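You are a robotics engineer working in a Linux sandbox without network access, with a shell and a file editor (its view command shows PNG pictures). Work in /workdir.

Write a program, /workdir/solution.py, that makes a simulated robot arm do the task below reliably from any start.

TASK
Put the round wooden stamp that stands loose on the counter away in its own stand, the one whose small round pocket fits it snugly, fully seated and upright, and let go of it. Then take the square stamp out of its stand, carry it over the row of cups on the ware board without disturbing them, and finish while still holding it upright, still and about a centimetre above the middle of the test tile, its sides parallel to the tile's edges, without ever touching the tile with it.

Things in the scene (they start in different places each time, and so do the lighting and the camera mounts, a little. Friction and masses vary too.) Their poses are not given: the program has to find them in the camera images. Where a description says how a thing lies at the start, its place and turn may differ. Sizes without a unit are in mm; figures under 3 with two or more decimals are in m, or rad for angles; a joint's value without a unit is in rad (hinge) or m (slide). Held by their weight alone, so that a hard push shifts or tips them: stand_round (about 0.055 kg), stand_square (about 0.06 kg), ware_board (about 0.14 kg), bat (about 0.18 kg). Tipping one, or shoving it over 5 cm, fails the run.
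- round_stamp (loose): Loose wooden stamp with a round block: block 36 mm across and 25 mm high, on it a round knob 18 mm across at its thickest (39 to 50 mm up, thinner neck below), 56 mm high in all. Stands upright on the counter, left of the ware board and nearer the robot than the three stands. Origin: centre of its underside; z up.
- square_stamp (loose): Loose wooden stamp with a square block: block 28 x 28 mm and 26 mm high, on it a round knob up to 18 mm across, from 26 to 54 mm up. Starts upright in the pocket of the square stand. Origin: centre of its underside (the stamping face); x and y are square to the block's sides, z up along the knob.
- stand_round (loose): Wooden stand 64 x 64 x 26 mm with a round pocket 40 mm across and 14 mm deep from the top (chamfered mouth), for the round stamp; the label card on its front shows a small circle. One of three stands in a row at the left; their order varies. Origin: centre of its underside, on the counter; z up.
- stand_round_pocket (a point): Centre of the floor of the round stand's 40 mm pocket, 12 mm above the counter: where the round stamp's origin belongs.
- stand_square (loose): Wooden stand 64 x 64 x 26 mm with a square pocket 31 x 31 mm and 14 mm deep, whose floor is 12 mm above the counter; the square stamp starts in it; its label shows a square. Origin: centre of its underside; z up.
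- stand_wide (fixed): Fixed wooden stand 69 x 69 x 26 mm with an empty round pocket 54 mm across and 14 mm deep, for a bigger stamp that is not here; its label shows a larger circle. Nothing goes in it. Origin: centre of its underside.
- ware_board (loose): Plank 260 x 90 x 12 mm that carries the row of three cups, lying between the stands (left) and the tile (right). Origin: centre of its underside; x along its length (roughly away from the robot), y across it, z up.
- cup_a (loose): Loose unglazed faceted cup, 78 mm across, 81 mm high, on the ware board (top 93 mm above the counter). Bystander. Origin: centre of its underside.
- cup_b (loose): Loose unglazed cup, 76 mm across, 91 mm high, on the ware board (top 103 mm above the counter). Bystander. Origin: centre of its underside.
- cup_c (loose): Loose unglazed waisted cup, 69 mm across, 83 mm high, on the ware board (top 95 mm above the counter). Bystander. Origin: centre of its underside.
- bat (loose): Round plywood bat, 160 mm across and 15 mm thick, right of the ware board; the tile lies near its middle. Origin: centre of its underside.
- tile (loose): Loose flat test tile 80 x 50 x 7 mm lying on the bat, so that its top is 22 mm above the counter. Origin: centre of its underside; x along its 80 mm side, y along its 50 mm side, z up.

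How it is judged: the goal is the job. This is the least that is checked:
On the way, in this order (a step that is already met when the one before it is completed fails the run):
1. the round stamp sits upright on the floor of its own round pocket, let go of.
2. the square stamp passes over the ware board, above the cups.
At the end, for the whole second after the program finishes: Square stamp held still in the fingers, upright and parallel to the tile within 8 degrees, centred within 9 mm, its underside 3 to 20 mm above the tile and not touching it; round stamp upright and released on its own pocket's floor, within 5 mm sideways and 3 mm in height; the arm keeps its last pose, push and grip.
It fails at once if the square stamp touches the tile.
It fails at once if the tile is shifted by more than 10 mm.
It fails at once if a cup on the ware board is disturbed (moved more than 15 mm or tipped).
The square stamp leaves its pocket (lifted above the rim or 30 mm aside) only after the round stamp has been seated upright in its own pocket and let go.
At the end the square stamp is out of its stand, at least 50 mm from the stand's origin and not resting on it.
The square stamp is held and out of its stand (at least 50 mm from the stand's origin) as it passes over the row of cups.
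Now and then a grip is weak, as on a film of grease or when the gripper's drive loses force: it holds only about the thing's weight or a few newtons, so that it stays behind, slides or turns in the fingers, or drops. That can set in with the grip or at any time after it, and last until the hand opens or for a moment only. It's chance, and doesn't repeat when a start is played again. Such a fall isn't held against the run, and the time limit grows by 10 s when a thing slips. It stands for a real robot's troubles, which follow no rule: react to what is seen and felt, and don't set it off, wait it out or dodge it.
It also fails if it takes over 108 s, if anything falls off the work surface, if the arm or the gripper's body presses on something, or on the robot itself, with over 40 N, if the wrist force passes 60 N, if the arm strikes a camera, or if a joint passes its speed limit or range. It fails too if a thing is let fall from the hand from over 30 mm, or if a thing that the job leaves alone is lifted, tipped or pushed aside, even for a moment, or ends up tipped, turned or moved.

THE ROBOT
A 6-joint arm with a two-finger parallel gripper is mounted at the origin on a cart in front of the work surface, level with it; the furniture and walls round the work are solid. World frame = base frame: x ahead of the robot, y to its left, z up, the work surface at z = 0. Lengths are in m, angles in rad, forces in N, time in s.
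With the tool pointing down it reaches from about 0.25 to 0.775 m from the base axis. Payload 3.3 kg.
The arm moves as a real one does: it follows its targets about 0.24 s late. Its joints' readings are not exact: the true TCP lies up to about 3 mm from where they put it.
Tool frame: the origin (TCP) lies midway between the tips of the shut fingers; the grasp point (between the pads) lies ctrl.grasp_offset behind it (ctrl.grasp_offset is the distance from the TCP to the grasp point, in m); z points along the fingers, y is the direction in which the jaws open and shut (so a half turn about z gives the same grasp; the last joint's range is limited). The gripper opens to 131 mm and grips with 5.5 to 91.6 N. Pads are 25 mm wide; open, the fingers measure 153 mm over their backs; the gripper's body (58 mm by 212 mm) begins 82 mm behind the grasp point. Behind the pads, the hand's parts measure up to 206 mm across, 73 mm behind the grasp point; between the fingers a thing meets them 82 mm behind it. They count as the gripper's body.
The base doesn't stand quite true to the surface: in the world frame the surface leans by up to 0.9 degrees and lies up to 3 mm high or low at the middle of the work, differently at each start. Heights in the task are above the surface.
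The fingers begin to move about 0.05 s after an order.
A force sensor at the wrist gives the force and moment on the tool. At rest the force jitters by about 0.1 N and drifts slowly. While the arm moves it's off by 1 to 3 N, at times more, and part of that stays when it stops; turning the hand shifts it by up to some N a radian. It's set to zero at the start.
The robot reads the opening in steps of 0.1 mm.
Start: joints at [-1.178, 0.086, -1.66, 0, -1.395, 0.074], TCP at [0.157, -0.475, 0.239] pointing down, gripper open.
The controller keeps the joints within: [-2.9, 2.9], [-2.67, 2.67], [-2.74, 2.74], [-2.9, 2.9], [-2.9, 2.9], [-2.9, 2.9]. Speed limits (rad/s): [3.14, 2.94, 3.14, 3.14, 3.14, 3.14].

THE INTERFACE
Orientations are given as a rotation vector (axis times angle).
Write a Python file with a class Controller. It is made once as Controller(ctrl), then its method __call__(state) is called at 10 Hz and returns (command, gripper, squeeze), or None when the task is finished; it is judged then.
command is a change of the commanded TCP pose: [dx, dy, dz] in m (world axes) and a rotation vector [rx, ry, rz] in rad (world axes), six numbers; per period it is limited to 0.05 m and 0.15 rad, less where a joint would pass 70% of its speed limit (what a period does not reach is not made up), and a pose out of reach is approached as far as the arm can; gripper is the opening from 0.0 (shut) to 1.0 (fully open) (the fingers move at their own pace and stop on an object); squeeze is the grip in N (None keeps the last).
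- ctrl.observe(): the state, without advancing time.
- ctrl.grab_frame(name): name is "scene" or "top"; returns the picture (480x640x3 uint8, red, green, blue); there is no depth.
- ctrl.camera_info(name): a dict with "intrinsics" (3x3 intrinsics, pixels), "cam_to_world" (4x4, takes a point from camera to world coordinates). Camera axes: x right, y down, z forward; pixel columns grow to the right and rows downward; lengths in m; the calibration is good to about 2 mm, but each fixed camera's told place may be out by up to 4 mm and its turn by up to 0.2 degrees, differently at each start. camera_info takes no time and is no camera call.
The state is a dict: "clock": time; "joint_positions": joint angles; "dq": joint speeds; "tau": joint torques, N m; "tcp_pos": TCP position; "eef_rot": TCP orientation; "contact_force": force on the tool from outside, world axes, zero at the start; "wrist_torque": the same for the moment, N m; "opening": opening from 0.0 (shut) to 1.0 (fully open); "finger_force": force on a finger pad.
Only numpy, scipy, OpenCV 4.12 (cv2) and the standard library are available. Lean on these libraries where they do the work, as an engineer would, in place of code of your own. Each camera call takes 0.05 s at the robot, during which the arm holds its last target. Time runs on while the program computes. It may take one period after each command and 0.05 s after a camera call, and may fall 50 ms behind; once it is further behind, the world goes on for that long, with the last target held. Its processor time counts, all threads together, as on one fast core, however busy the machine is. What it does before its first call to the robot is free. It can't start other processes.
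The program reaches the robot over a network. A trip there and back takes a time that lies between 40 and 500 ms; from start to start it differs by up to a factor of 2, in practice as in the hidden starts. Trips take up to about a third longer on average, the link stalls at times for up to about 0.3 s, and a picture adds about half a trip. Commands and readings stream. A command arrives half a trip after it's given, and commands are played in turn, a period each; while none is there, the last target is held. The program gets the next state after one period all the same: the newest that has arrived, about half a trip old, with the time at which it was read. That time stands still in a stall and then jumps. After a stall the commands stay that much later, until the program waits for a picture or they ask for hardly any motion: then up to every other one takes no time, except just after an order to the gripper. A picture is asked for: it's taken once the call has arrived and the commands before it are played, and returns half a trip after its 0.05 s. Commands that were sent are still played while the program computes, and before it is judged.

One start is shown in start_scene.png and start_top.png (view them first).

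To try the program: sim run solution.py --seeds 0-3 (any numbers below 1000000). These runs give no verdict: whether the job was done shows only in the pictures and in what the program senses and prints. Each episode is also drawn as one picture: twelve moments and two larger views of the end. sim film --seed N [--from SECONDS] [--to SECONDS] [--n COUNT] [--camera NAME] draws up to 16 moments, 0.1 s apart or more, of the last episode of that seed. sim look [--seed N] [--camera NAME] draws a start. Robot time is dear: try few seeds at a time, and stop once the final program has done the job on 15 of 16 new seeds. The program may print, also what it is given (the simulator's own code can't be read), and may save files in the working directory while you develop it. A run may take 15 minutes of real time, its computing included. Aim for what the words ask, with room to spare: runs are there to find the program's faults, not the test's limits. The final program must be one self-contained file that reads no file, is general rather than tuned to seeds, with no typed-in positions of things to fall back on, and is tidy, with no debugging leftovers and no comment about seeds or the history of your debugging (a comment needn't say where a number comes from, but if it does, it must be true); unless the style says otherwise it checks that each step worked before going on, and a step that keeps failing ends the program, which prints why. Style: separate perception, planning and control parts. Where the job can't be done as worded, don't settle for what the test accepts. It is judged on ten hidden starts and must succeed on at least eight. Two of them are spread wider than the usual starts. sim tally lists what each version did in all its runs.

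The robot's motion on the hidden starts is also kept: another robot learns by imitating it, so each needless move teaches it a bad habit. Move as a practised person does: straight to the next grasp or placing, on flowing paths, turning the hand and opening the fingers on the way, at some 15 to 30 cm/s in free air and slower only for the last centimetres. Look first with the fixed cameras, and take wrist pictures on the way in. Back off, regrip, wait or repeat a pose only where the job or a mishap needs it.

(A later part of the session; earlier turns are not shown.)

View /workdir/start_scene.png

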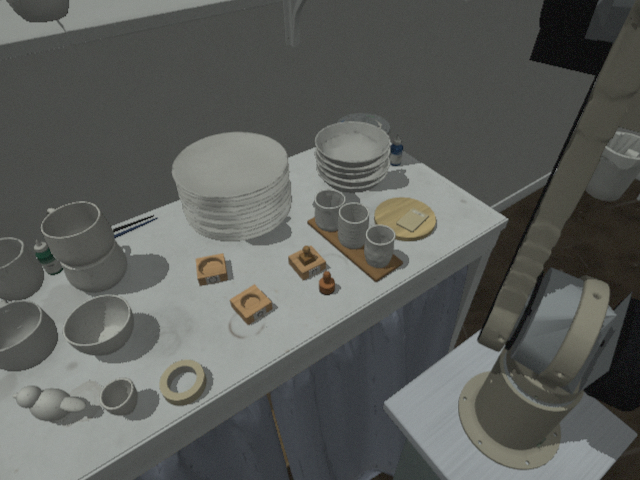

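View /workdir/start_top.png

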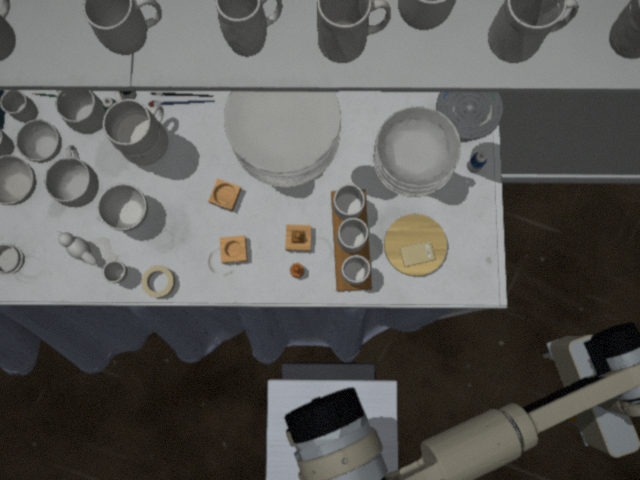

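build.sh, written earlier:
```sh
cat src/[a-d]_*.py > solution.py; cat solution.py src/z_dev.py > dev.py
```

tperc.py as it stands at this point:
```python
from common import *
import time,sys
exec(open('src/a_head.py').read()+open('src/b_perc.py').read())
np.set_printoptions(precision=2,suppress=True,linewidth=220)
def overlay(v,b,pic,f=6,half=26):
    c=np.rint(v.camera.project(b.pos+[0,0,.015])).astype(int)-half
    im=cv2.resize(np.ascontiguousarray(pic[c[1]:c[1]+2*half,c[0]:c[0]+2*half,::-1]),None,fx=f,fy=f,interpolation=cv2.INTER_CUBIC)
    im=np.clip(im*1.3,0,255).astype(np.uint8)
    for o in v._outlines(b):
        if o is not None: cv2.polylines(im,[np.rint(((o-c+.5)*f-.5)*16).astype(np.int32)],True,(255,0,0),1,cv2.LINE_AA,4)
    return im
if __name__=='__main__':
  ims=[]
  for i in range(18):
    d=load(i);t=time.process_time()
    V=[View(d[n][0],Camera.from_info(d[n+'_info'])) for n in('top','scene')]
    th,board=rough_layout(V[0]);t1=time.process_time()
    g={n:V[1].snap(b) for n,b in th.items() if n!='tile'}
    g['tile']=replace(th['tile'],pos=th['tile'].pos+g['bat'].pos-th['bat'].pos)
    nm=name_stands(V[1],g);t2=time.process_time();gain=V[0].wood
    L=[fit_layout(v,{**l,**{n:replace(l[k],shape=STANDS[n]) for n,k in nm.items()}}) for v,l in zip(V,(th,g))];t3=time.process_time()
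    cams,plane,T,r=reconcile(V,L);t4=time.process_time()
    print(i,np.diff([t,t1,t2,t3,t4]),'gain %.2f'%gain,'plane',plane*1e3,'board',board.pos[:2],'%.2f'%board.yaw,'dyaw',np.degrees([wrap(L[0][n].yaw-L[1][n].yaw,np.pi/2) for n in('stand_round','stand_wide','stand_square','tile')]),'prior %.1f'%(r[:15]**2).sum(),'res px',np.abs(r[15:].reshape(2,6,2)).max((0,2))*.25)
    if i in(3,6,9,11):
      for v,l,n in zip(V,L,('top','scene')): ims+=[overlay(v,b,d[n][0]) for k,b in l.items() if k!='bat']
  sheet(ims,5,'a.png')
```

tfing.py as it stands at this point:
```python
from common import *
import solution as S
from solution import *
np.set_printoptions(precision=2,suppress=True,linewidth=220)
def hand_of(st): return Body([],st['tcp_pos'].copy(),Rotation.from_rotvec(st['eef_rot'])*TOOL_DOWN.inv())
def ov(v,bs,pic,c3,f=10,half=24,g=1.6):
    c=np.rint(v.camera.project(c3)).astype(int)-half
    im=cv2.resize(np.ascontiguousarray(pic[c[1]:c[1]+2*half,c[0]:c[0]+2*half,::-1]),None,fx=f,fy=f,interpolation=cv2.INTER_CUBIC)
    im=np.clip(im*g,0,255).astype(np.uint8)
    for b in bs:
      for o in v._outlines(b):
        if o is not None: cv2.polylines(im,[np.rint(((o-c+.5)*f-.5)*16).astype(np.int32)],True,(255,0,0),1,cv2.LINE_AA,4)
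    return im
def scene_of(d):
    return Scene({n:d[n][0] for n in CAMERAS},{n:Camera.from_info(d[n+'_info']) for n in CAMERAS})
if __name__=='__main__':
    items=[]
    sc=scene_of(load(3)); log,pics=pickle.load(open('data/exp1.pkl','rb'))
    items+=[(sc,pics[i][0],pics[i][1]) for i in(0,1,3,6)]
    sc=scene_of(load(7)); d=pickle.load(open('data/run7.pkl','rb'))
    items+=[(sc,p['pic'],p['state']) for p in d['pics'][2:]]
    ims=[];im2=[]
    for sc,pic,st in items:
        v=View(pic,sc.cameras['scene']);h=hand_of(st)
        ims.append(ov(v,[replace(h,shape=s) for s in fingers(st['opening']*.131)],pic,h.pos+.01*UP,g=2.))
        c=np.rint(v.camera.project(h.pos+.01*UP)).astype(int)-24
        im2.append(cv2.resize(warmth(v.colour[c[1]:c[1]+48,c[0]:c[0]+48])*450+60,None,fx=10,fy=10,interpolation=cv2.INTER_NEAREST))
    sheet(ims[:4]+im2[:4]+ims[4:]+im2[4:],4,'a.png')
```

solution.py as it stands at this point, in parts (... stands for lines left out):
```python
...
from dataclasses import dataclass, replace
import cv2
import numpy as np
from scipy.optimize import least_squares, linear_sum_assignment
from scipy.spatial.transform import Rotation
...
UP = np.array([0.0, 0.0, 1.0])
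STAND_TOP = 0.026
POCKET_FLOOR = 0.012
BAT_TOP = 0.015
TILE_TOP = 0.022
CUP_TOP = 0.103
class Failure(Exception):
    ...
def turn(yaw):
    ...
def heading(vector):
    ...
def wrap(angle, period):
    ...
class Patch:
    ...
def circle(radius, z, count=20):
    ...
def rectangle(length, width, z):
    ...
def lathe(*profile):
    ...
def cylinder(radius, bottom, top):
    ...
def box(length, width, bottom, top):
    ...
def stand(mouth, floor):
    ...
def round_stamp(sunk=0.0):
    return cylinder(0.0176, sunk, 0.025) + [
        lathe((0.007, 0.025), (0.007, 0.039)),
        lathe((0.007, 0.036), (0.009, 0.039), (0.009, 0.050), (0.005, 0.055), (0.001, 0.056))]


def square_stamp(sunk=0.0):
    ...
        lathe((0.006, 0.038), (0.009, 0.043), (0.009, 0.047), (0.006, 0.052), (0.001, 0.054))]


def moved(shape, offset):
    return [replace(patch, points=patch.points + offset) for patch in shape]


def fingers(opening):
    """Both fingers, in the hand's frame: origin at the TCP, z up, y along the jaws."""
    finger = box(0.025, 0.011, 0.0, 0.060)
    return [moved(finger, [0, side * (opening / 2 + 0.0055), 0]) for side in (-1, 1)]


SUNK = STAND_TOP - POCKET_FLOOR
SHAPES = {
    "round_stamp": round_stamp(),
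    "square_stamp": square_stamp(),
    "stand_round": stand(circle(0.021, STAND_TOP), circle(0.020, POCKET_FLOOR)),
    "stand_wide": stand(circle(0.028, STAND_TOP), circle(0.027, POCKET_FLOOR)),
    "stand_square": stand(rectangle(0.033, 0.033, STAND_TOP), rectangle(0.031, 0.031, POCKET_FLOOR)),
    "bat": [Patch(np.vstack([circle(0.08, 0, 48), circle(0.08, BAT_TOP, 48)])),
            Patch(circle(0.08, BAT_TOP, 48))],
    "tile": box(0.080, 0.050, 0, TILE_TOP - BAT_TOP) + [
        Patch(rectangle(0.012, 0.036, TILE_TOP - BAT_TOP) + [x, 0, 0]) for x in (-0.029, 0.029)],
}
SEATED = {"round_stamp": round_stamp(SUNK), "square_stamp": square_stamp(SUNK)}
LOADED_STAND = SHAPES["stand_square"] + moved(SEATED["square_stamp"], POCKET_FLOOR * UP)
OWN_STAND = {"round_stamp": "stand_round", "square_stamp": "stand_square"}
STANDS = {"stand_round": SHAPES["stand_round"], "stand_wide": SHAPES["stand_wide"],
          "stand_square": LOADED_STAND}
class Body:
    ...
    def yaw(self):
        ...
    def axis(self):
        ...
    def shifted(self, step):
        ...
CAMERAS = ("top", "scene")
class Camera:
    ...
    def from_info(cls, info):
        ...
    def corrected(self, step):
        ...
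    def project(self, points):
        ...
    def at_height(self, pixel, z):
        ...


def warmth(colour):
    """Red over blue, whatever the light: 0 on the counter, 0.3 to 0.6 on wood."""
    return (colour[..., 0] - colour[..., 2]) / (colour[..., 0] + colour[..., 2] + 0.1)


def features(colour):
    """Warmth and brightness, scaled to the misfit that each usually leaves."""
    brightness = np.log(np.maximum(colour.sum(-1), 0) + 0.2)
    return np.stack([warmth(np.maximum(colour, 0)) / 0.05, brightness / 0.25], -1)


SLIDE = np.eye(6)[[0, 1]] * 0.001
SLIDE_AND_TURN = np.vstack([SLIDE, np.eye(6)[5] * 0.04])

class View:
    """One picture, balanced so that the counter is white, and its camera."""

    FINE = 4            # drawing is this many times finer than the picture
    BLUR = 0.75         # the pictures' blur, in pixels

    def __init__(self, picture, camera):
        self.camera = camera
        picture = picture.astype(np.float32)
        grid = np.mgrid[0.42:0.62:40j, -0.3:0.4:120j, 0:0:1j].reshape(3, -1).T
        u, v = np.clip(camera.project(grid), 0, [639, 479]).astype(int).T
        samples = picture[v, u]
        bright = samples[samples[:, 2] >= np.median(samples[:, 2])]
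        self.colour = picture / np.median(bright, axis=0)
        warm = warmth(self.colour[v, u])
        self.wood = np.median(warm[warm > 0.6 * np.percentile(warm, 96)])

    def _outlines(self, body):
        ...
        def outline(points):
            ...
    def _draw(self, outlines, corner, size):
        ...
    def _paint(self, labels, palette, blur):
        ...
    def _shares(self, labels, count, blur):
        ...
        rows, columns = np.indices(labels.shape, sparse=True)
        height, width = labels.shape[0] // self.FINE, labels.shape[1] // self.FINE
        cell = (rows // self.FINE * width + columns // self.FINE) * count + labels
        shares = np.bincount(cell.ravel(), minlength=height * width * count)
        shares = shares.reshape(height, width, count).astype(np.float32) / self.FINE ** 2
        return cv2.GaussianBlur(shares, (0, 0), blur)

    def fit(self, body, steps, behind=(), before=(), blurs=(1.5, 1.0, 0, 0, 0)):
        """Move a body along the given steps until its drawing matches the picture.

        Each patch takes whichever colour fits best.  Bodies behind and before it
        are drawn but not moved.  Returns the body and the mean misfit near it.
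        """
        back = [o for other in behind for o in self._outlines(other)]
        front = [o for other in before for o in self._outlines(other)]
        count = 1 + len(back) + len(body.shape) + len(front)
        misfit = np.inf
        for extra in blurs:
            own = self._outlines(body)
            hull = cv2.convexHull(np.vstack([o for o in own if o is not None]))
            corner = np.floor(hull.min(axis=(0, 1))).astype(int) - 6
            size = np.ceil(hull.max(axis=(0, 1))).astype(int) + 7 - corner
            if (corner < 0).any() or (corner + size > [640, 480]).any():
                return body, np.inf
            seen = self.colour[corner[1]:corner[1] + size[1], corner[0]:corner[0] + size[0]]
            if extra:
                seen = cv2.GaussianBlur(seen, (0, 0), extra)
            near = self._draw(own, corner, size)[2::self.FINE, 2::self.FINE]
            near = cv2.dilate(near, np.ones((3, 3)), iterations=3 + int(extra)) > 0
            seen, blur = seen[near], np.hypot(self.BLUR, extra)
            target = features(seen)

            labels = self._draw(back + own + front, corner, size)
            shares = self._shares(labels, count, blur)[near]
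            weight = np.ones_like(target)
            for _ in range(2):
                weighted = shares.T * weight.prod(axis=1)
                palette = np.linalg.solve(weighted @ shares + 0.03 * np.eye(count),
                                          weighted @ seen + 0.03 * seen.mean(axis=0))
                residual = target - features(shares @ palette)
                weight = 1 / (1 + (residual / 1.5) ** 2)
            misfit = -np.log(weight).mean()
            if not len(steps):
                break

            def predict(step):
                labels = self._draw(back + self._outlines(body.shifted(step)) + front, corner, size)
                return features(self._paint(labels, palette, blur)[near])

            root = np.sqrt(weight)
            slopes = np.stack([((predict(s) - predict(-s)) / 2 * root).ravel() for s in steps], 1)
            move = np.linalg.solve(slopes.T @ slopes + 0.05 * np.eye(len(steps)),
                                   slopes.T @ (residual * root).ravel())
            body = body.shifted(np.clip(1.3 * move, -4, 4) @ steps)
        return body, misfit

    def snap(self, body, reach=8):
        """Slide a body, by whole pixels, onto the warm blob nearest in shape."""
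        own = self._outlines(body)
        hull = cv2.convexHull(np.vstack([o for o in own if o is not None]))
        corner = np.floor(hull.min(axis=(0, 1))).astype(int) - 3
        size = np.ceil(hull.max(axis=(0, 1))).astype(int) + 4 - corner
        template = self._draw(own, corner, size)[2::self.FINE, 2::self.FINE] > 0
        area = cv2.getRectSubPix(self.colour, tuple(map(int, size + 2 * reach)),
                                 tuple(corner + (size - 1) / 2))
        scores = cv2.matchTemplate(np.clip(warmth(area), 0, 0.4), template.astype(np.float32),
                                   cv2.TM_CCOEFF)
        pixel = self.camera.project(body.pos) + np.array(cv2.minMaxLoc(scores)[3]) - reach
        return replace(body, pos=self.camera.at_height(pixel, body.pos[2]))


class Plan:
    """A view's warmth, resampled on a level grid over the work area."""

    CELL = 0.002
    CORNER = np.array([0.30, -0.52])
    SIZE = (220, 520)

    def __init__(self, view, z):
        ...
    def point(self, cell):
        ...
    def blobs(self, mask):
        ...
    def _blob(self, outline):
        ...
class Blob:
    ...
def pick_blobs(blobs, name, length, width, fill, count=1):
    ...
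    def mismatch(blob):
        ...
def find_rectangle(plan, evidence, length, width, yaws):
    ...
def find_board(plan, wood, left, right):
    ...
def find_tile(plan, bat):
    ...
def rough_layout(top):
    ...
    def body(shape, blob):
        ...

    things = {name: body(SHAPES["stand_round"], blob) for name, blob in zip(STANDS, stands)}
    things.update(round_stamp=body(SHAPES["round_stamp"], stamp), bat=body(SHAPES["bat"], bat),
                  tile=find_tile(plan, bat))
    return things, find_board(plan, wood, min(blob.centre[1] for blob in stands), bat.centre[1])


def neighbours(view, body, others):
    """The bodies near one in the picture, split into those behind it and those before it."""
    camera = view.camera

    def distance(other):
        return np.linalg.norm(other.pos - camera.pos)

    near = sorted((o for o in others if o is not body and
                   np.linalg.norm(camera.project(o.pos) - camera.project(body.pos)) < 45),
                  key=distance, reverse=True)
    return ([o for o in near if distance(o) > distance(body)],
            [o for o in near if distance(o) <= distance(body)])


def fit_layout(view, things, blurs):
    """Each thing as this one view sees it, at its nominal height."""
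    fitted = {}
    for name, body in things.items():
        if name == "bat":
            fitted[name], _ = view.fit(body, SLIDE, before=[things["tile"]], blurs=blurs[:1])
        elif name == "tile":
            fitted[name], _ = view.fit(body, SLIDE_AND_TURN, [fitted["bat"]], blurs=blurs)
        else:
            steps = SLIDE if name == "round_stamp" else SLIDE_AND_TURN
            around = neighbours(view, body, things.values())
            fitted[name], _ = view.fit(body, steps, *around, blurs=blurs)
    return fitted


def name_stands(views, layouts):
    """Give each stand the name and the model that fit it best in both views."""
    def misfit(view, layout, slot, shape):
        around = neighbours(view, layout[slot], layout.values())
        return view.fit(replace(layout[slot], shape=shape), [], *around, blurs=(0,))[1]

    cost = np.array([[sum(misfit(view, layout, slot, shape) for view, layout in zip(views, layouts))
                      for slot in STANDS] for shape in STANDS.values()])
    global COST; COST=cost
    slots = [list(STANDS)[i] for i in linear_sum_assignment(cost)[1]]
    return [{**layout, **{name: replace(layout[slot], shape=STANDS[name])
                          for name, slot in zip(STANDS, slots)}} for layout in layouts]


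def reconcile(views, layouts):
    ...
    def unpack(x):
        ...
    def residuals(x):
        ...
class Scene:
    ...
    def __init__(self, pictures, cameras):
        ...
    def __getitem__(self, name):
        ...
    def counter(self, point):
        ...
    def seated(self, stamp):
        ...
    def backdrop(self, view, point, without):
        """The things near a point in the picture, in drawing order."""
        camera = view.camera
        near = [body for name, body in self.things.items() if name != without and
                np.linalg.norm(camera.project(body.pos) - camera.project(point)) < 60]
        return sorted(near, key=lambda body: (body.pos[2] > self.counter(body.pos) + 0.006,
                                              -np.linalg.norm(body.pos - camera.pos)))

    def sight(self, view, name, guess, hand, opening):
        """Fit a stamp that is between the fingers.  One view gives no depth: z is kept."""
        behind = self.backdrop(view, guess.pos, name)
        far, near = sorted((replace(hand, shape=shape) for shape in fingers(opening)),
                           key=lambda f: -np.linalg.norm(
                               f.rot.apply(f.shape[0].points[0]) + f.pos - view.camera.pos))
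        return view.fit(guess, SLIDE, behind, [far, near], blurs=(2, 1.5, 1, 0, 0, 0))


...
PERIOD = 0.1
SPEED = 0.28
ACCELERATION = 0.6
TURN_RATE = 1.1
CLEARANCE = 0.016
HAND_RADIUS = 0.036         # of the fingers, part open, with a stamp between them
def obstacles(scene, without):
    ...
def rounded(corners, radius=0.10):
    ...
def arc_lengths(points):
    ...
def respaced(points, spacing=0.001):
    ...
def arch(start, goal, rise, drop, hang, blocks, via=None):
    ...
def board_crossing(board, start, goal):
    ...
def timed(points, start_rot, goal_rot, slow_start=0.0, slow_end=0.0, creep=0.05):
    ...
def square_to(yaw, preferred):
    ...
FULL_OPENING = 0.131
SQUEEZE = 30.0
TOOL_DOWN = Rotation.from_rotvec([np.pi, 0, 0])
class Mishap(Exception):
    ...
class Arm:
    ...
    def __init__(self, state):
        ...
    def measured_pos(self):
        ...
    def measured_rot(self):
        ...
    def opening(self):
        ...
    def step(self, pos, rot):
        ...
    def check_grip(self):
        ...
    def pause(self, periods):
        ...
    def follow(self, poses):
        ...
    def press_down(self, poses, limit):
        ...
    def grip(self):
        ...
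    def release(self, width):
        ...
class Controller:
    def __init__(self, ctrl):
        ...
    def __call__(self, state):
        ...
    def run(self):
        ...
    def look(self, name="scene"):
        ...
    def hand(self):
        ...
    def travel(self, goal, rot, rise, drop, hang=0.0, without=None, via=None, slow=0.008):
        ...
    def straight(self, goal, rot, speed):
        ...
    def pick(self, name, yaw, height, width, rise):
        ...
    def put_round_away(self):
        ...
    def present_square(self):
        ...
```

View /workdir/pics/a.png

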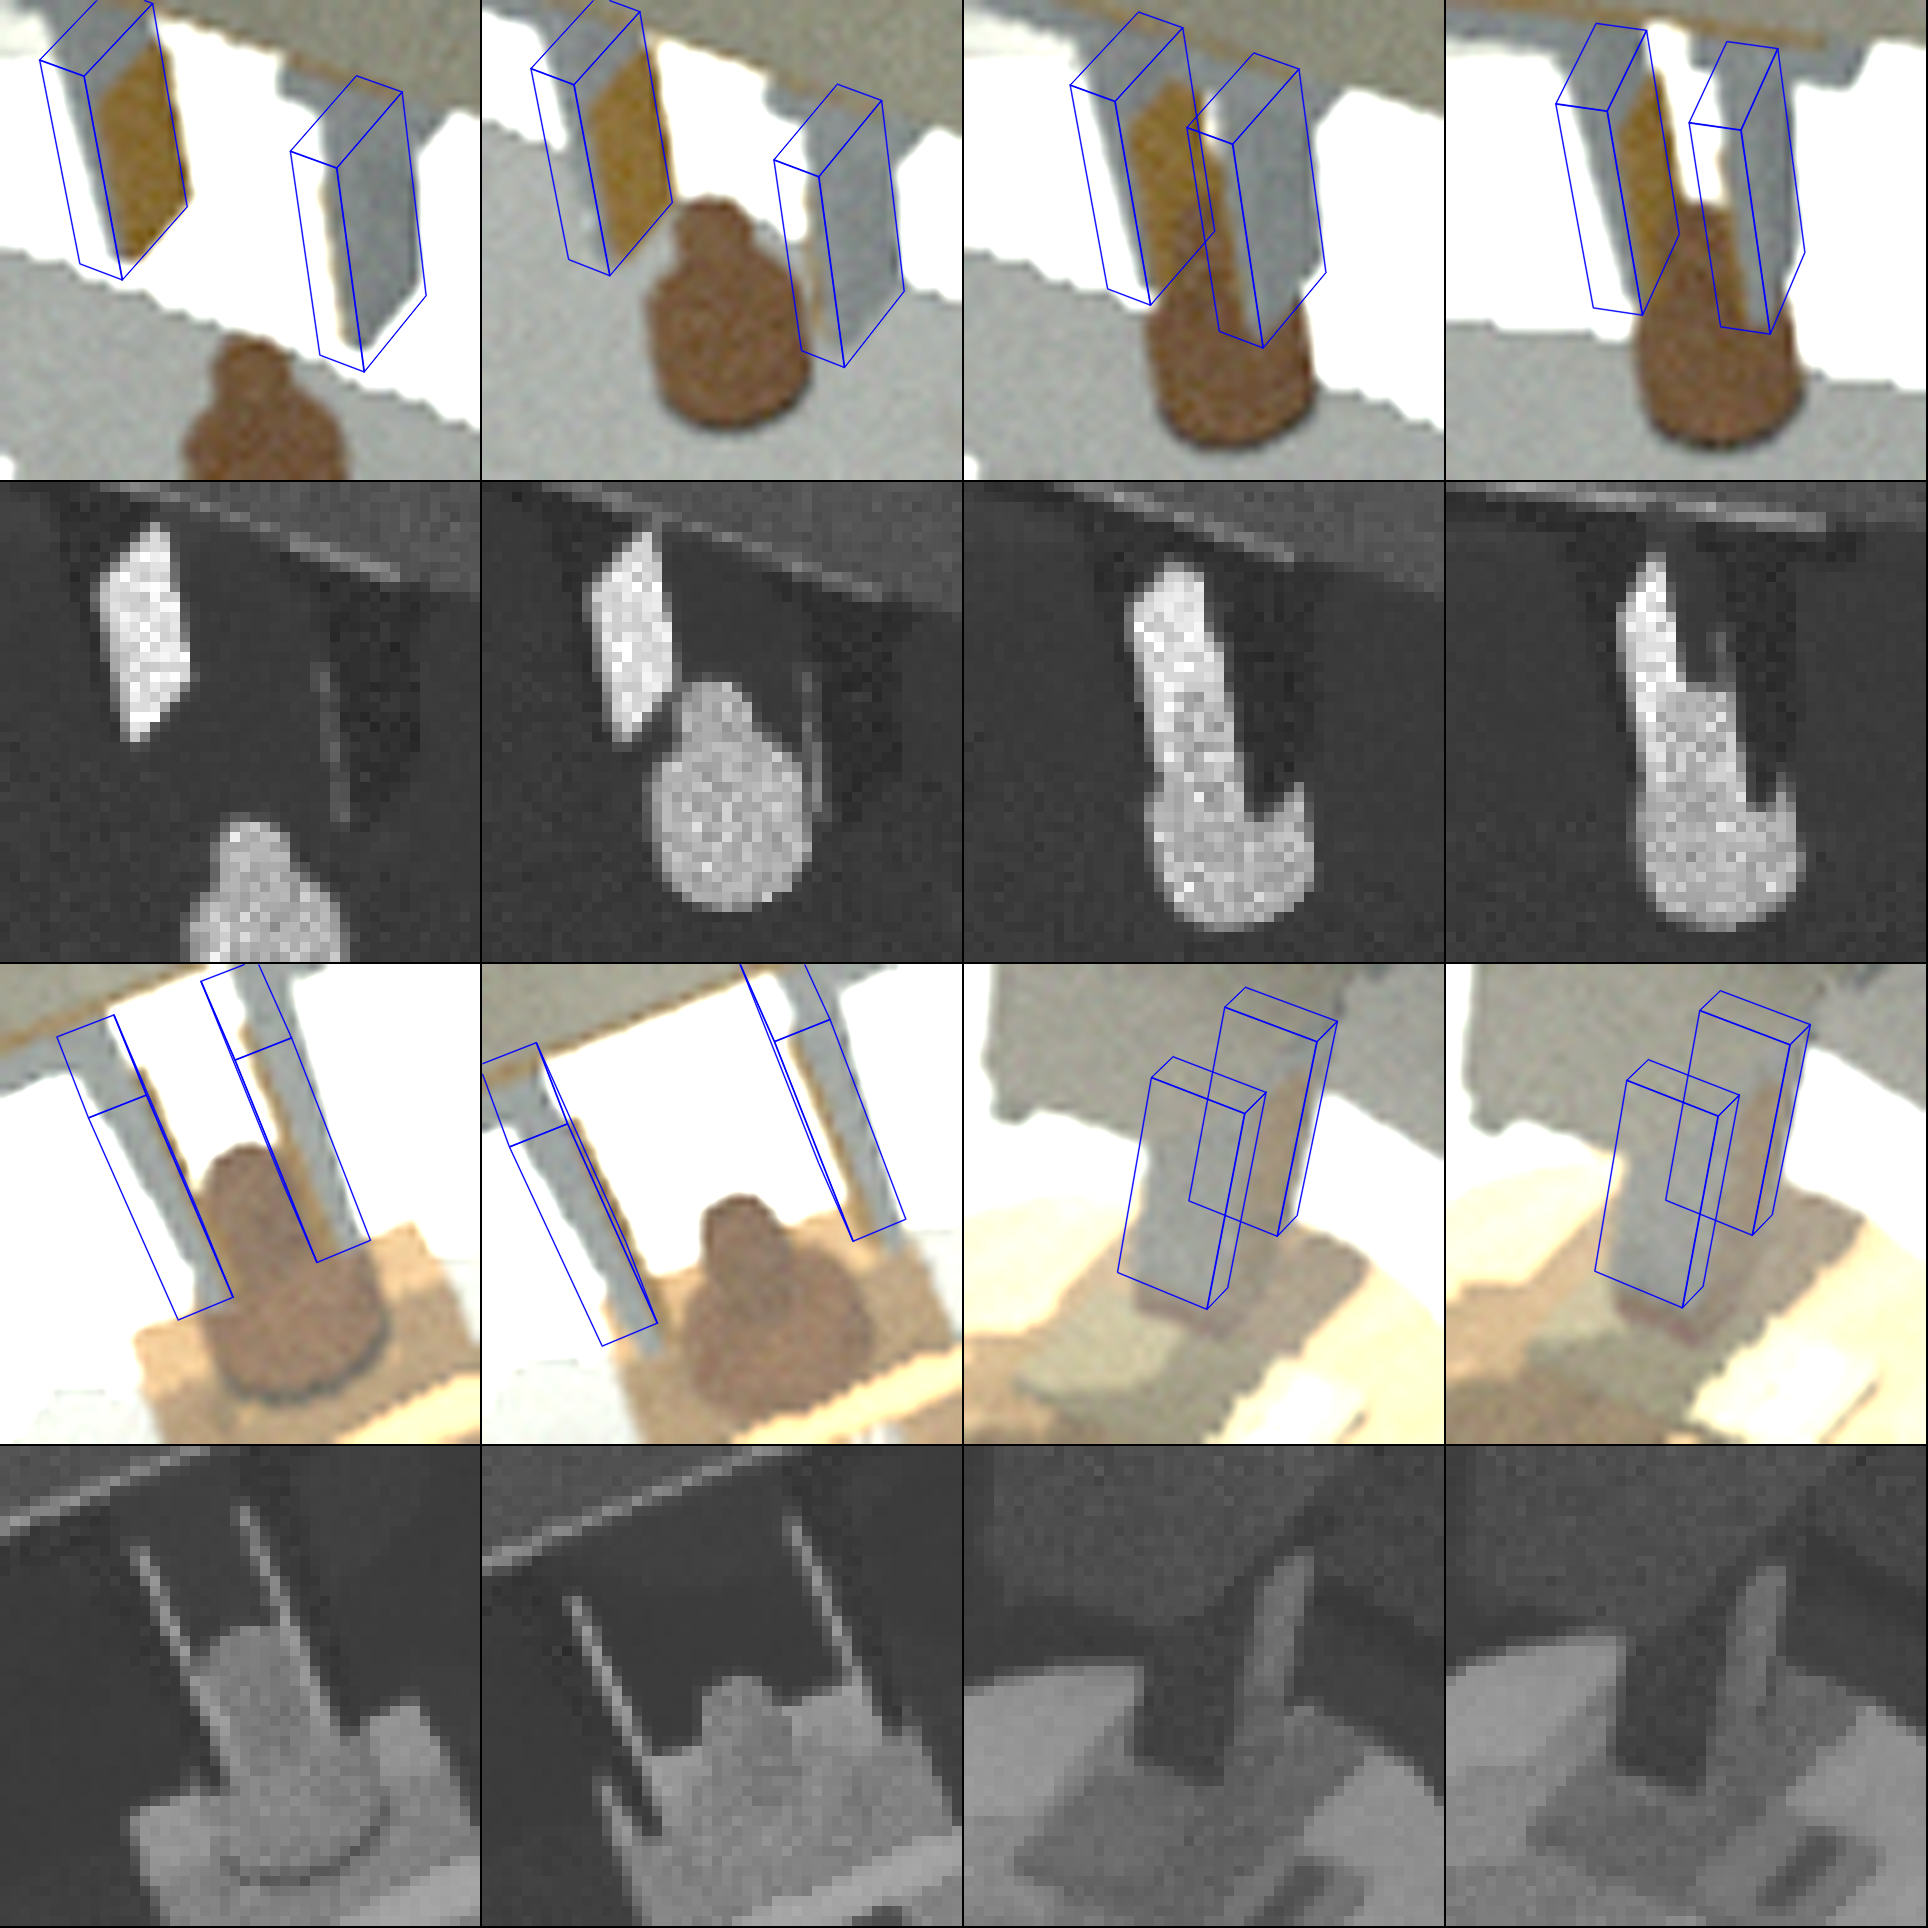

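```bash
cd /workdir; python3 - <<'E'
s=open('src/b_perc.py').read()
a=s.index("def fingers(");b=s.index("SUNK =")
s=s[:a]+'''FD=dict(padw=.025,padt=.002,padl=.05,tip=.005,root=.011,z0=0.,w=.025)
def fingers(opening, eye):
    """The far and the near finger as seen from `eye`, in the hand's frame.

    That frame has its origin at the TCP, z up along the fingers and y along the jaws.
    """
    def slab(side, inner, outer_tip, outer_root, length, w):
        section = ((inner, FD['z0']), (outer_tip, FD['z0']), (outer_root, length), (inner, length))
        return Patch(np.array([[x, side * (opening / 2 + y), z]
                               for x in (-w/2, w/2) for y, z in section]))

    def finger(side):
        parts = [slab(side, FD['padt'], FD['tip'], FD['root'], 0.062,FD['w']), slab(side, 0.0, FD['padt'], FD['padt'], FD['padl'],FD['padw'])]
        return parts if side * eye[1] < opening / 2 else parts[::-1]

    near = 1 if eye[1] > 0 else -1
    return finger(-near), finger(near)


'''+s[b:]
s=s.replace('''    return cylinder(0.0176, sunk, 0.025) + [''','''    rubber = [] if sunk else [lathe((0.0176, 0.0), (0.0176, 0.002))]
    return rubber + cylinder(0.0176, max(sunk, 0.002), 0.025) + [''')
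a=s.index("    def fit(self");b=s.index("    def snap")
s=s[:a]+'''    def _frame(self, body, margin):
        """The corner and size of the piece of picture round a body, and its mask there."""
        outlines = self._outlines(body)
        points = np.vstack([outline for outline in outlines if outline is not None])
        corner = np.clip(np.floor(points.min(axis=(0, 1))).astype(int) - margin, 0, [630, 470])
        end = np.clip(np.ceil(points.max(axis=(0, 1))).astype(int) + margin + 1, corner + 9, [640, 480])
        mask = self._draw(outlines, corner, end - corner)[2::self.FINE, 2::self.FINE] > 0
        return corner, end - corner, mask.astype(np.uint8)

    def compare(self, body, steps, compose, extra_blur):
        """The weighted misfit near a body, its slopes along the steps, and its mean cost.

        `compose` gives all the bodies to draw, back to front, for a pose of this one.
        Each patch takes whichever colour fits the picture best.
        """
        corner, size, mask = self._frame(body, 6)
        near = cv2.dilate(mask, np.ones((3, 3)), iterations=3 + int(extra_blur)) > 0
        if not near.any():
            raise Failure("a thing is out of a camera's view")
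        seen = self.colour[corner[1]:corner[1] + size[1], corner[0]:corner[0] + size[0]]
        if extra_blur:
            seen = cv2.GaussianBlur(seen, (0, 0), extra_blur)
        seen, blur = seen[near], np.hypot(self.BLUR, extra_blur)

        def labels(pose):
            outlines = [outline for part in compose(pose) for outline in self._outlines(part)]
            return self._draw(outlines, corner, size)

        count = 1 + sum(len(part.shape) for part in compose(body))
        shares = self._shares(labels(body), count, blur)[near]
        target = features(seen)
        weight = np.ones_like(target)
        for _ in range(2):
            weighted = shares.T * weight.prod(axis=1)
            palette = np.linalg.solve(weighted @ shares + 0.03 * np.eye(count),
                                      weighted @ seen + 0.03 * seen.mean(axis=0))
            misfit = target - features(shares @ palette)
            weight = 1 / (1 + (misfit / 1.5) ** 2)

        def predict(step):
            return features(self._paint(labels(body.shifted(step)), palette, blur)[near])

        root = np.sqrt(weight)
        slopes = [((predict(step) - predict(-step)) / 2 * root).ravel() for step in steps]
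        return (misfit * root).ravel(), np.array(slopes), -np.log(weight).mean()

'''+s[b:]
a=s.index('        own = self._outlines(body)\n        hull');b=s.index("        area = cv2.getRect")
s=s[:a]+"        corner, size, template = self._frame(body, 3)\n"+s[b:]
s=s.replace('''class Plan:
''','''def fit(body, steps, shots, blurs):
    """Move a body along the steps until its drawing matches the pictures.

    `shots` pairs each view with its `compose` function.  There is one round for
    each of `blurs`: blurred rounds reach further.  Returns the body and its cost.
    """
    for blur in blurs:
        misfits, slopes, costs = zip(*(view.compare(body, steps, compose, blur)
                                       for view, compose in shots))
        slopes = np.hstack(slopes)
        move = np.linalg.solve(slopes @ slopes.T + 0.05 * np.eye(len(steps)),
                               slopes @ np.concatenate(misfits))
        body = body.shifted(np.clip(1.3 * move, -4, 4) @ steps)
    return body, np.mean(costs)


class Plan:
''')
a=s.index("def neighbours");b=s.index("def fit_layout")
s=s[:a]+'''def among(view, body, others):
    """A `compose` function that draws a body among its neighbours, far to near."""
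    camera = view.camera

    def distance(other):
        return np.linalg.norm(other.pos - camera.pos)

    near = sorted((o for o in others if o is not body and
                   np.linalg.norm(camera.project(o.pos) - camera.project(body.pos)) < 45),
                  key=distance, reverse=True)
    behind = [other for other in near if distance(other) > distance(body)]
    return lambda pose: behind + [pose] + near[len(behind):]


'''+s[b:]
a=s.index("    fitted = {}");b=s.index("def name_stands")
s=s[:a]+'''    fitted = {}
    for name, body in things.items():
        steps = SLIDE if name in ("round_stamp", "bat") else SLIDE_AND_TURN
        if name == "bat":
            shot, rounds = (view, lambda bat: [bat, things["tile"]]), blurs[:1]
        elif name == "tile":
            shot, rounds = (view, lambda tile: [fitted["bat"], tile]), blurs
        else:
            shot, rounds = (view, among(view, body, things.values())), blurs
        fitted[name], _ = fit(body, steps, [shot], rounds)
    return fitted


'''+s[b:]
s=s.replace('''        around = neighbours(view, layout[slot], layout.values())
        return view.fit(replace(layout[slot], shape=shape), [], *around, blurs=(0,))[1]''','''        compose = among(view, layout[slot], layout.values())
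        return view.compare(replace(layout[slot], shape=shape), [], compose, 0)[2]''')
a=s.index("    def sight(")
s=s[:a]+'''    def sight(self, view, name, stamp, hand, opening):
        """Fit the fingers and the stamp between them.  One view gives no depth: z is kept."""
        backdrop = self.backdrop(view, stamp.pos, name)
        far, near = fingers(opening, hand.rot.inv().apply(view.camera.pos - hand.pos))
        hand = replace(hand, shape=far + near)

        def compose(stamp, hand):
            return backdrop + [replace(hand, shape=far), stamp, replace(hand, shape=near)]

        for blurs in ((2, 1.5, 1), (0.7, 0, 0)):
            hand, c1 = fit(hand, SLIDE, [(view, lambda pose: compose(stamp, pose))], blurs)
            stamp, c2 = fit(stamp, SLIDE, [(view, lambda pose: compose(pose, hand))], blurs)
        return stamp, hand, (c2,c1)


'''
open('src/b_perc.py','w').write(s)
E
sh build.sh; cat > tfing2.py <<'E'
from tfing import *
import time
items=[]
sc=scene_of(load(3)); log,pics=pickle.load(open('data/exp1.pkl','rb'))
for i in (0,1,2,3,4,6):
    h=hand_of(pics[i][1]); items.append((sc,pics[i][0],pics[i][1],'round_stamp',sc['round_stamp'] if i<2 else Body(SHAPES['round_stamp'],h.pos-.0325*UP)))
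sc=scene_of(load(7)); d=pickle.load(open('data/run7.pkl','rb'))
for i,p in enumerate(d['pics'][2:]):
    h=hand_of(p['state']); items.append((sc,p['pic'],p['state'],*[('round_stamp',Body(SHAPES['round_stamp'],h.pos-.035*UP)),('round_stamp',sc.seated('round_stamp')),('square_stamp',Body(SHAPES['square_stamp'],h.pos-.0186*UP,h.rot))][min(i,2)]))
def go(show):
    ims=[];C=[]
    for sc,pic,st,n,g in items:
        v=View(pic,sc.cameras['scene']);h=hand_of(st);t=time.process_time()
        s,hh,c=sc.sight(v,n,g,h,st['opening']*.131);C.append(c)
        if show:
            r=turn(heading(h.pos-v.camera.pos)).inv()
            print(r.apply(s.pos-g.pos)*1e3,r.apply(hh.pos-h.pos)*1e3,np.array(c),time.process_time()-t)
            ims.append(ov(v,[s,hh],pic,h.pos+.005*UP,f=8,g=1.6))
    if show: sheet(ims,5,'a.png')
    return np.mean(C,0)*100
go(1)
for k,vals in dict(padw=(.021,.023,.025),w=(.021,.023,.025),padt=(.001,.0015,.002,.003),padl=(.044,.047,.05,.053),tip=(.003,.004,.005,.006),root=(.009,.011,.013)).items():
    r=[]
    for x in vals: FD[k]=x; r.append(go(0)[1])
    FD[k]=vals[int(np.argmin(r))];print(k,vals,np.array(r))
go(1)
E
OMP_NUM_THREADS=1 python3 tfing2.py
```

View /workdir/pics/a.png

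```text
[0.66 0.4  0.  ] [ 2.71 -2.92  0.  ] [0.12 0.3 ] 0.19956036399999988
[0.34 0.38 0.  ] [ 1.78 -3.02  0.  ] [0.15 0.28] 0.20044513499999983
[-1.13 -0.99  0.  ] [-0.07 -3.42  0.  ] [0.09 0.22] 0.18948213299999983
[-1.   -0.57  0.  ] [ 3.35 -3.58  0.  ] [0.18 0.31] 0.1484880150000003
[-1.34  0.86  0.  ] [-1.66 -3.77  0.  ] [0.11 0.21] 0.12719988399999993
[-1.56 -1.38  0.  ] [ 7.48 -3.12  0.  ] [0.28 0.42] 0.14056479
[ 3.8  -1.87  0.  ] [14.64 -1.44  0.  ] [0.09 0.34] 0.2193299169999996
[2.71 1.65 0.  ] [13.23 -1.71  0.  ] [0.09 0.42] 0.2103570330000002
[10.08 -1.29  0.  ] [17.86  0.47  0.  ] [0.06 0.11] 0.13708502700000036
[-6.54 -3.81  0.  ] [ 3.56 -1.86  0.  ] [0.05 0.1 ] 0.13193563300000033
padw (0.021, 0.023, 0.025) [26.21 26.64 27.06]
w (0.021, 0.023, 0.025) [24.99 25.7  26.21]
padt (0.001, 0.0015, 0.002, 0.003) [25.84 25.31 24.99 25.29]
padl (0.044, 0.047, 0.05, 0.053) [25.38 25.11 24.99 25.57]
tip (0.003, 0.004, 0.005, 0.006) [25.27 25.48 24.99 24.73]
root (0.009, 0.011, 0.013) [24.97 24.73 25.01]
[0.67 0.4  0.  ] [ 2.1  -2.71  0.  ] [0.12 0.28] 0.21460646299999553
[0.35 0.38 0.  ] [ 0.88 -2.69  0.  ] [0.14 0.25] 0.16084530500000227
[-1.4  -0.97  0.  ] [-1.39 -2.46  0.  ] [0.08 0.19] 0.188297409999997
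[-0.97 -0.57  0.  ] [-0.13 -2.67  0.  ] [0.17 0.27] 0.17591157200000396
[-1.4   0.86  0.  ] [-0.97 -2.73  0.  ] [0.11 0.21] 0.1695902860000018
[-1.52 -1.52  0.  ] [ 3.09 -3.02  0.  ] [0.25 0.33] 0.16890736199999878
[ 3.7  -1.82  0.  ] [16.26 -1.59  0.  ] [0.09 0.34] 0.2559825499999988
[2.69 1.66 0.  ] [12.43 -1.48  0.  ] [0.09 0.41] 0.23585483899999815
[ 2.35 -2.44  0.  ] [9.11 0.63 0.  ] [0.06 0.1 ] 0.15263533499999937
[-14.33  -4.68   0.  ] [-6.64 -1.73  0.  ] [0.05 0.09] 0.15849403800000061
```

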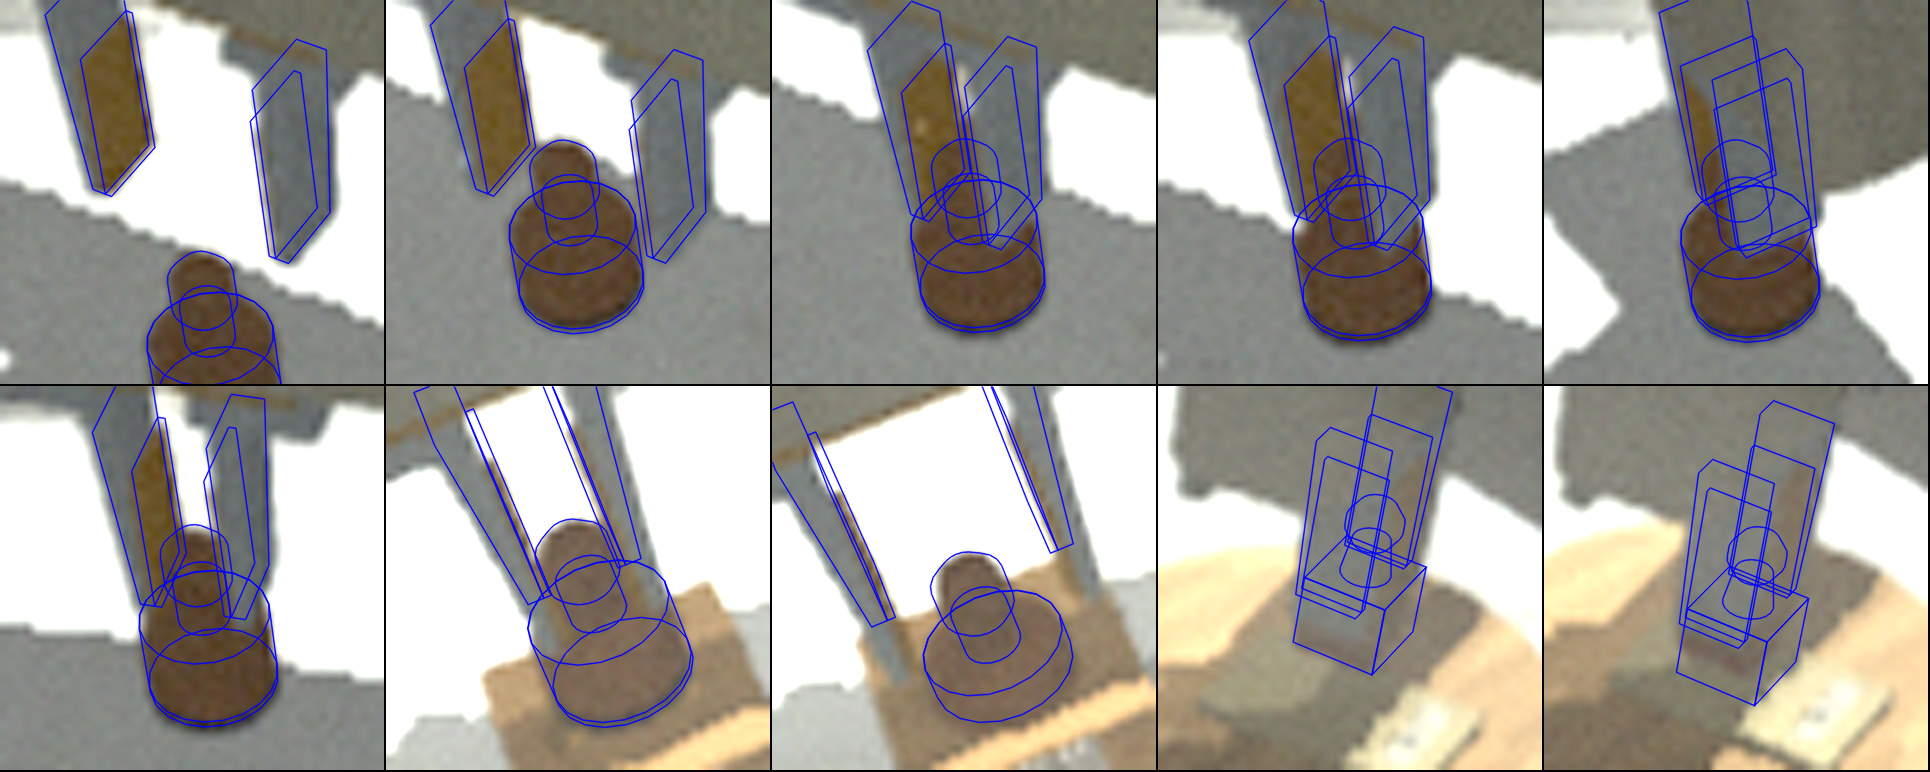

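```bash
cd /workdir; python3 - <<'E'
s=open('src/b_perc.py').read()
s=s.replace("FD=dict(padw=.025,padt=.002,padl=.05,tip=.005,root=.011,z0=0.,w=.025)","FD=dict(padw=.023,padt=.002,padl=.05,tip=.005,root=.013,z0=0.,w=.023,sh=.8)")
s=s.replace("FD['root'], 0.062","FD['root'], 0.09")
s=s.replace('''def features(colour):''','''def features(colour, shade):''').replace("brightness / 0.25","brightness / shade")
s=s.replace("features(seen)","features(seen, self.shade)").replace("features(shares @ palette)","features(shares @ palette, self.shade)").replace("blur)[near])\n\n        root","blur)[near], self.shade)\n\n        root")
s=s.replace('''picture, camera):
        self.camera = camera''','''picture, camera, shade=0.25):
        self.camera, self.shade = camera, shade''')
s=s.replace("hand = replace(hand, shape=far + near)","hand = replace(hand, shape=[p for p in far + near if p.points[:, 2].max() < 0.06])")
s=s.replace("stamp, replace(hand, shape=near)]","stamp, replace(hand, shape=near + HOUSING)]")
s=s.replace("SUNK =","HOUSING = [Patch(np.vstack([rectangle(0.058, 0.212, z) for z in (0.0935, 0.16)]))]\nSUNK =",1)
open('src/b_perc.py','w').write(s)
s=open('tfing2.py').read().replace("v=View(pic,sc.cameras['scene'])","v=View(pic,sc.cameras['scene'],FD['sh'])").replace("root=(.009,.011,.013)","root=(.011,.013,.015)")
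s=s.replace("go(1)\nfor","print([np.percentile(i[1],[.1,1,5]) for i in items[::3]])\nfor FD['sh'] in(.25,.5,2,1):print(FD['sh']);go(1)\nfor")
open('tfing2.py','w').write(s)
E
sh build.sh;OMP_NUM_THREADS=1 python3 tfing2.py
```

View /workdir/pics/a.png

```text
[array([10., 10., 13.]), array([10., 10., 13.]), array([10., 14., 23.]), array([10., 15., 28.])]
0.25
[0.66 0.39 0.  ] [ 1.51 -2.7   0.  ] [0.12 0.15] 0.1763854829999998
[0.32 0.38 0.  ] [ 0.93 -2.81  0.  ] [0.15 0.19] 0.23697949100000004
[-1.23 -0.95  0.  ] [-1.15 -2.8   0.  ] [0.09 0.13] 0.19857221600000008
[-1.03 -0.61  0.  ] [-1.95 -2.89  0.  ] [0.16 0.14] 0.1189448689999999
[-1.02  0.8   0.  ] [ 0.28 -3.13  0.  ] [0.12 0.13] 0.09686157799999995
[-1.56 -1.36  0.  ] [-0.52 -3.16  0.  ] [0.24 0.18] 0.09331601500000009
[ 3.8 -1.6  0. ] [-3.98 -1.97  0.  ] [0.06 0.08] 0.16333276200000002
[2.74 1.61 0.  ] [-11.18  -2.24   0.  ] [0.08 0.09] 0.20645476700000032
[ 1.66 -1.94  0.  ] [ 9.07 -1.57  0.  ] [0.05 0.06] 0.15758971799999966
[-3.69 -2.86  0.  ] [ 6.69 -2.56  0.  ] [0.06 0.04] 0.16606717599999943
0.5
[0.86 0.35 0.  ] [ 1.44 -2.69  0.  ] [0.08 0.1 ] 0.23675833300000004
[0.57 0.38 0.  ] [ 1.41 -2.87  0.  ] [0.1  0.11] 0.23283021299999973
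[-0.17 -1.01  0.  ] [-1.19 -2.74  0.  ] [0.08 0.12] 0.19457064399999968
[-0.26 -0.55  0.  ] [-1.33 -2.8   0.  ] [0.15 0.12] 0.14352296900000017
[-0.8   0.82  0.  ] [ 0.4  -3.32  0.  ] [0.09 0.1 ] 0.16403214799999954
[-1.39 -1.36  0.  ] [ 0.02 -3.07  0.  ] [0.17 0.14] 0.16120724000000042
[ 3.72 -1.43  0.  ] [-3.61 -1.94  0.  ] [0.05 0.06] 0.20144083400000046
[2.82 1.6  0.  ] [-10.68  -2.22   0.  ] [0.05 0.06] 0.21848858400000015
[ 3.04 -1.72  0.  ] [ 4.88 -1.37  0.  ] [0.03 0.03] 0.1614511900000002
[11.93 -0.86  0.  ] [ 7.68 -2.46  0.  ] [0.04 0.03] 0.150377604
2
[1.11 0.38 0.  ] [ 1.49 -2.62  0.  ] [0.06 0.08] 0.20637331000000003
[0.9  0.34 0.  ] [ 1.65 -2.9   0.  ] [0.08 0.08] 0.20672606799999915
[ 0.44 -0.93  0.  ] [-0.95 -2.75  0.  ] [0.08 0.11] 0.2179891549999997
[ 0.69 -0.57  0.  ] [-0.93 -2.73  0.  ] [0.13 0.12] 0.1504300719999998
[-0.65  0.75  0.  ] [-0.09 -3.48  0.  ] [0.07 0.08] 0.14898903000000008
[-0.65 -1.52  0.  ] [ 0.07 -2.99  0.  ] [0.15 0.12] 0.15952160799999948
[ 3.76 -1.02  0.  ] [-2.25 -1.85  0.  ] [0.04 0.05] 0.24576501399999984
[2.87 1.59 0.  ] [-11.01  -2.31   0.  ] [0.05 0.05] 0.1925788320000006
[-2.38 -7.26  0.  ] [-4.21 -0.59  0.  ] [0.02 0.02] 0.10362799999999872
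[12.41 -0.9   0.  ] [ 6.41 -2.63  0.  ] [0.03 0.03] 0.10198251600000141
1
[1.08 0.39 0.  ] [ 1.57 -2.63  0.  ] [0.07 0.08] 0.15264180500000002
[0.79 0.35 0.  ] [ 1.57 -2.88  0.  ] [0.08 0.09] 0.174721847999999
[ 0.39 -0.98  0.  ] [-1.   -2.77  0.  ] [0.09 0.11] 0.16746289800000014
[ 1.51 -0.76  0.  ] [-0.87 -2.72  0.  ] [0.14 0.12] 0.1379868730000009
[-0.88  0.79  0.  ] [-0.15 -3.51  0.  ] [0.08 0.08] 0.15145052300000117
[-0.81 -1.47  0.  ] [ 0.34 -3.01  0.  ] [0.16 0.12] 0.1279729000000014
[ 3.83 -1.11  0.  ] [-3.11 -1.96  0.  ] [0.04 0.05] 0.19011244600000055
[2.84 1.58 0.  ] [-11.69  -2.26   0.  ] [0.05 0.05] 0.1326786300000009
[-2.25 -6.23  0.  ] [-4.17 -0.71  0.  ] [0.02 0.02] 0.08636243599999993
[12.14 -0.85  0.  ] [ 7.53 -2.59  0.  ] [0.03 0.03] 0.08883012000000079
padw (0.021, 0.023, 0.025) [7.55 7.55 8.19]
w (0.021, 0.023, 0.025) [7.51 7.55 7.83]
padt (0.001, 0.0015, 0.002, 0.003) [9.2  8.09 7.51 7.62]
padl (0.044, 0.047, 0.05, 0.053) [8.73 8.   7.51 7.48]
tip (0.003, 0.004, 0.005, 0.006) [8.46 7.9  7.48 7.31]
root (0.011, 0.013, 0.015) [7.37 7.31 7.3 ]
[1.09 0.38 0.  ] [ 0.52 -2.65  0.  ] [0.07 0.1 ] 0.11463279499999857
[0.9  0.35 0.  ] [ 0.56 -2.71  0.  ] [0.08 0.1 ] 0.11245318600000331
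[ 0.02 -1.09  0.  ] [-2.66 -2.46  0.  ] [0.07 0.1 ] 0.10244202799999869
[ 0.94 -0.77  0.  ] [-3.28 -2.45  0.  ] [0.13 0.09] 0.08037024000000059
[-0.64  0.76  0.  ] [ 0.62 -2.82  0.  ] [0.08 0.08] 0.07680868700000332
[-0.82 -1.39  0.  ] [-2.84 -3.03  0.  ] [0.14 0.1 ] 0.07647920299999811
[ 3.86 -0.86  0.  ] [-4.39 -1.81  0.  ] [0.04 0.05] 0.16693900299999598
[2.85 1.59 0.  ] [-11.4   -2.35   0.  ] [0.05 0.05] 0.14822001699999987
[-2.58 -6.7   0.  ] [-4.31 -0.84  0.  ] [0.02 0.02] 0.07994462699999616
[12.05 -0.72  0.  ] [ 5.97 -2.75  0.  ] [0.04 0.03] 0.07716316300000159
```

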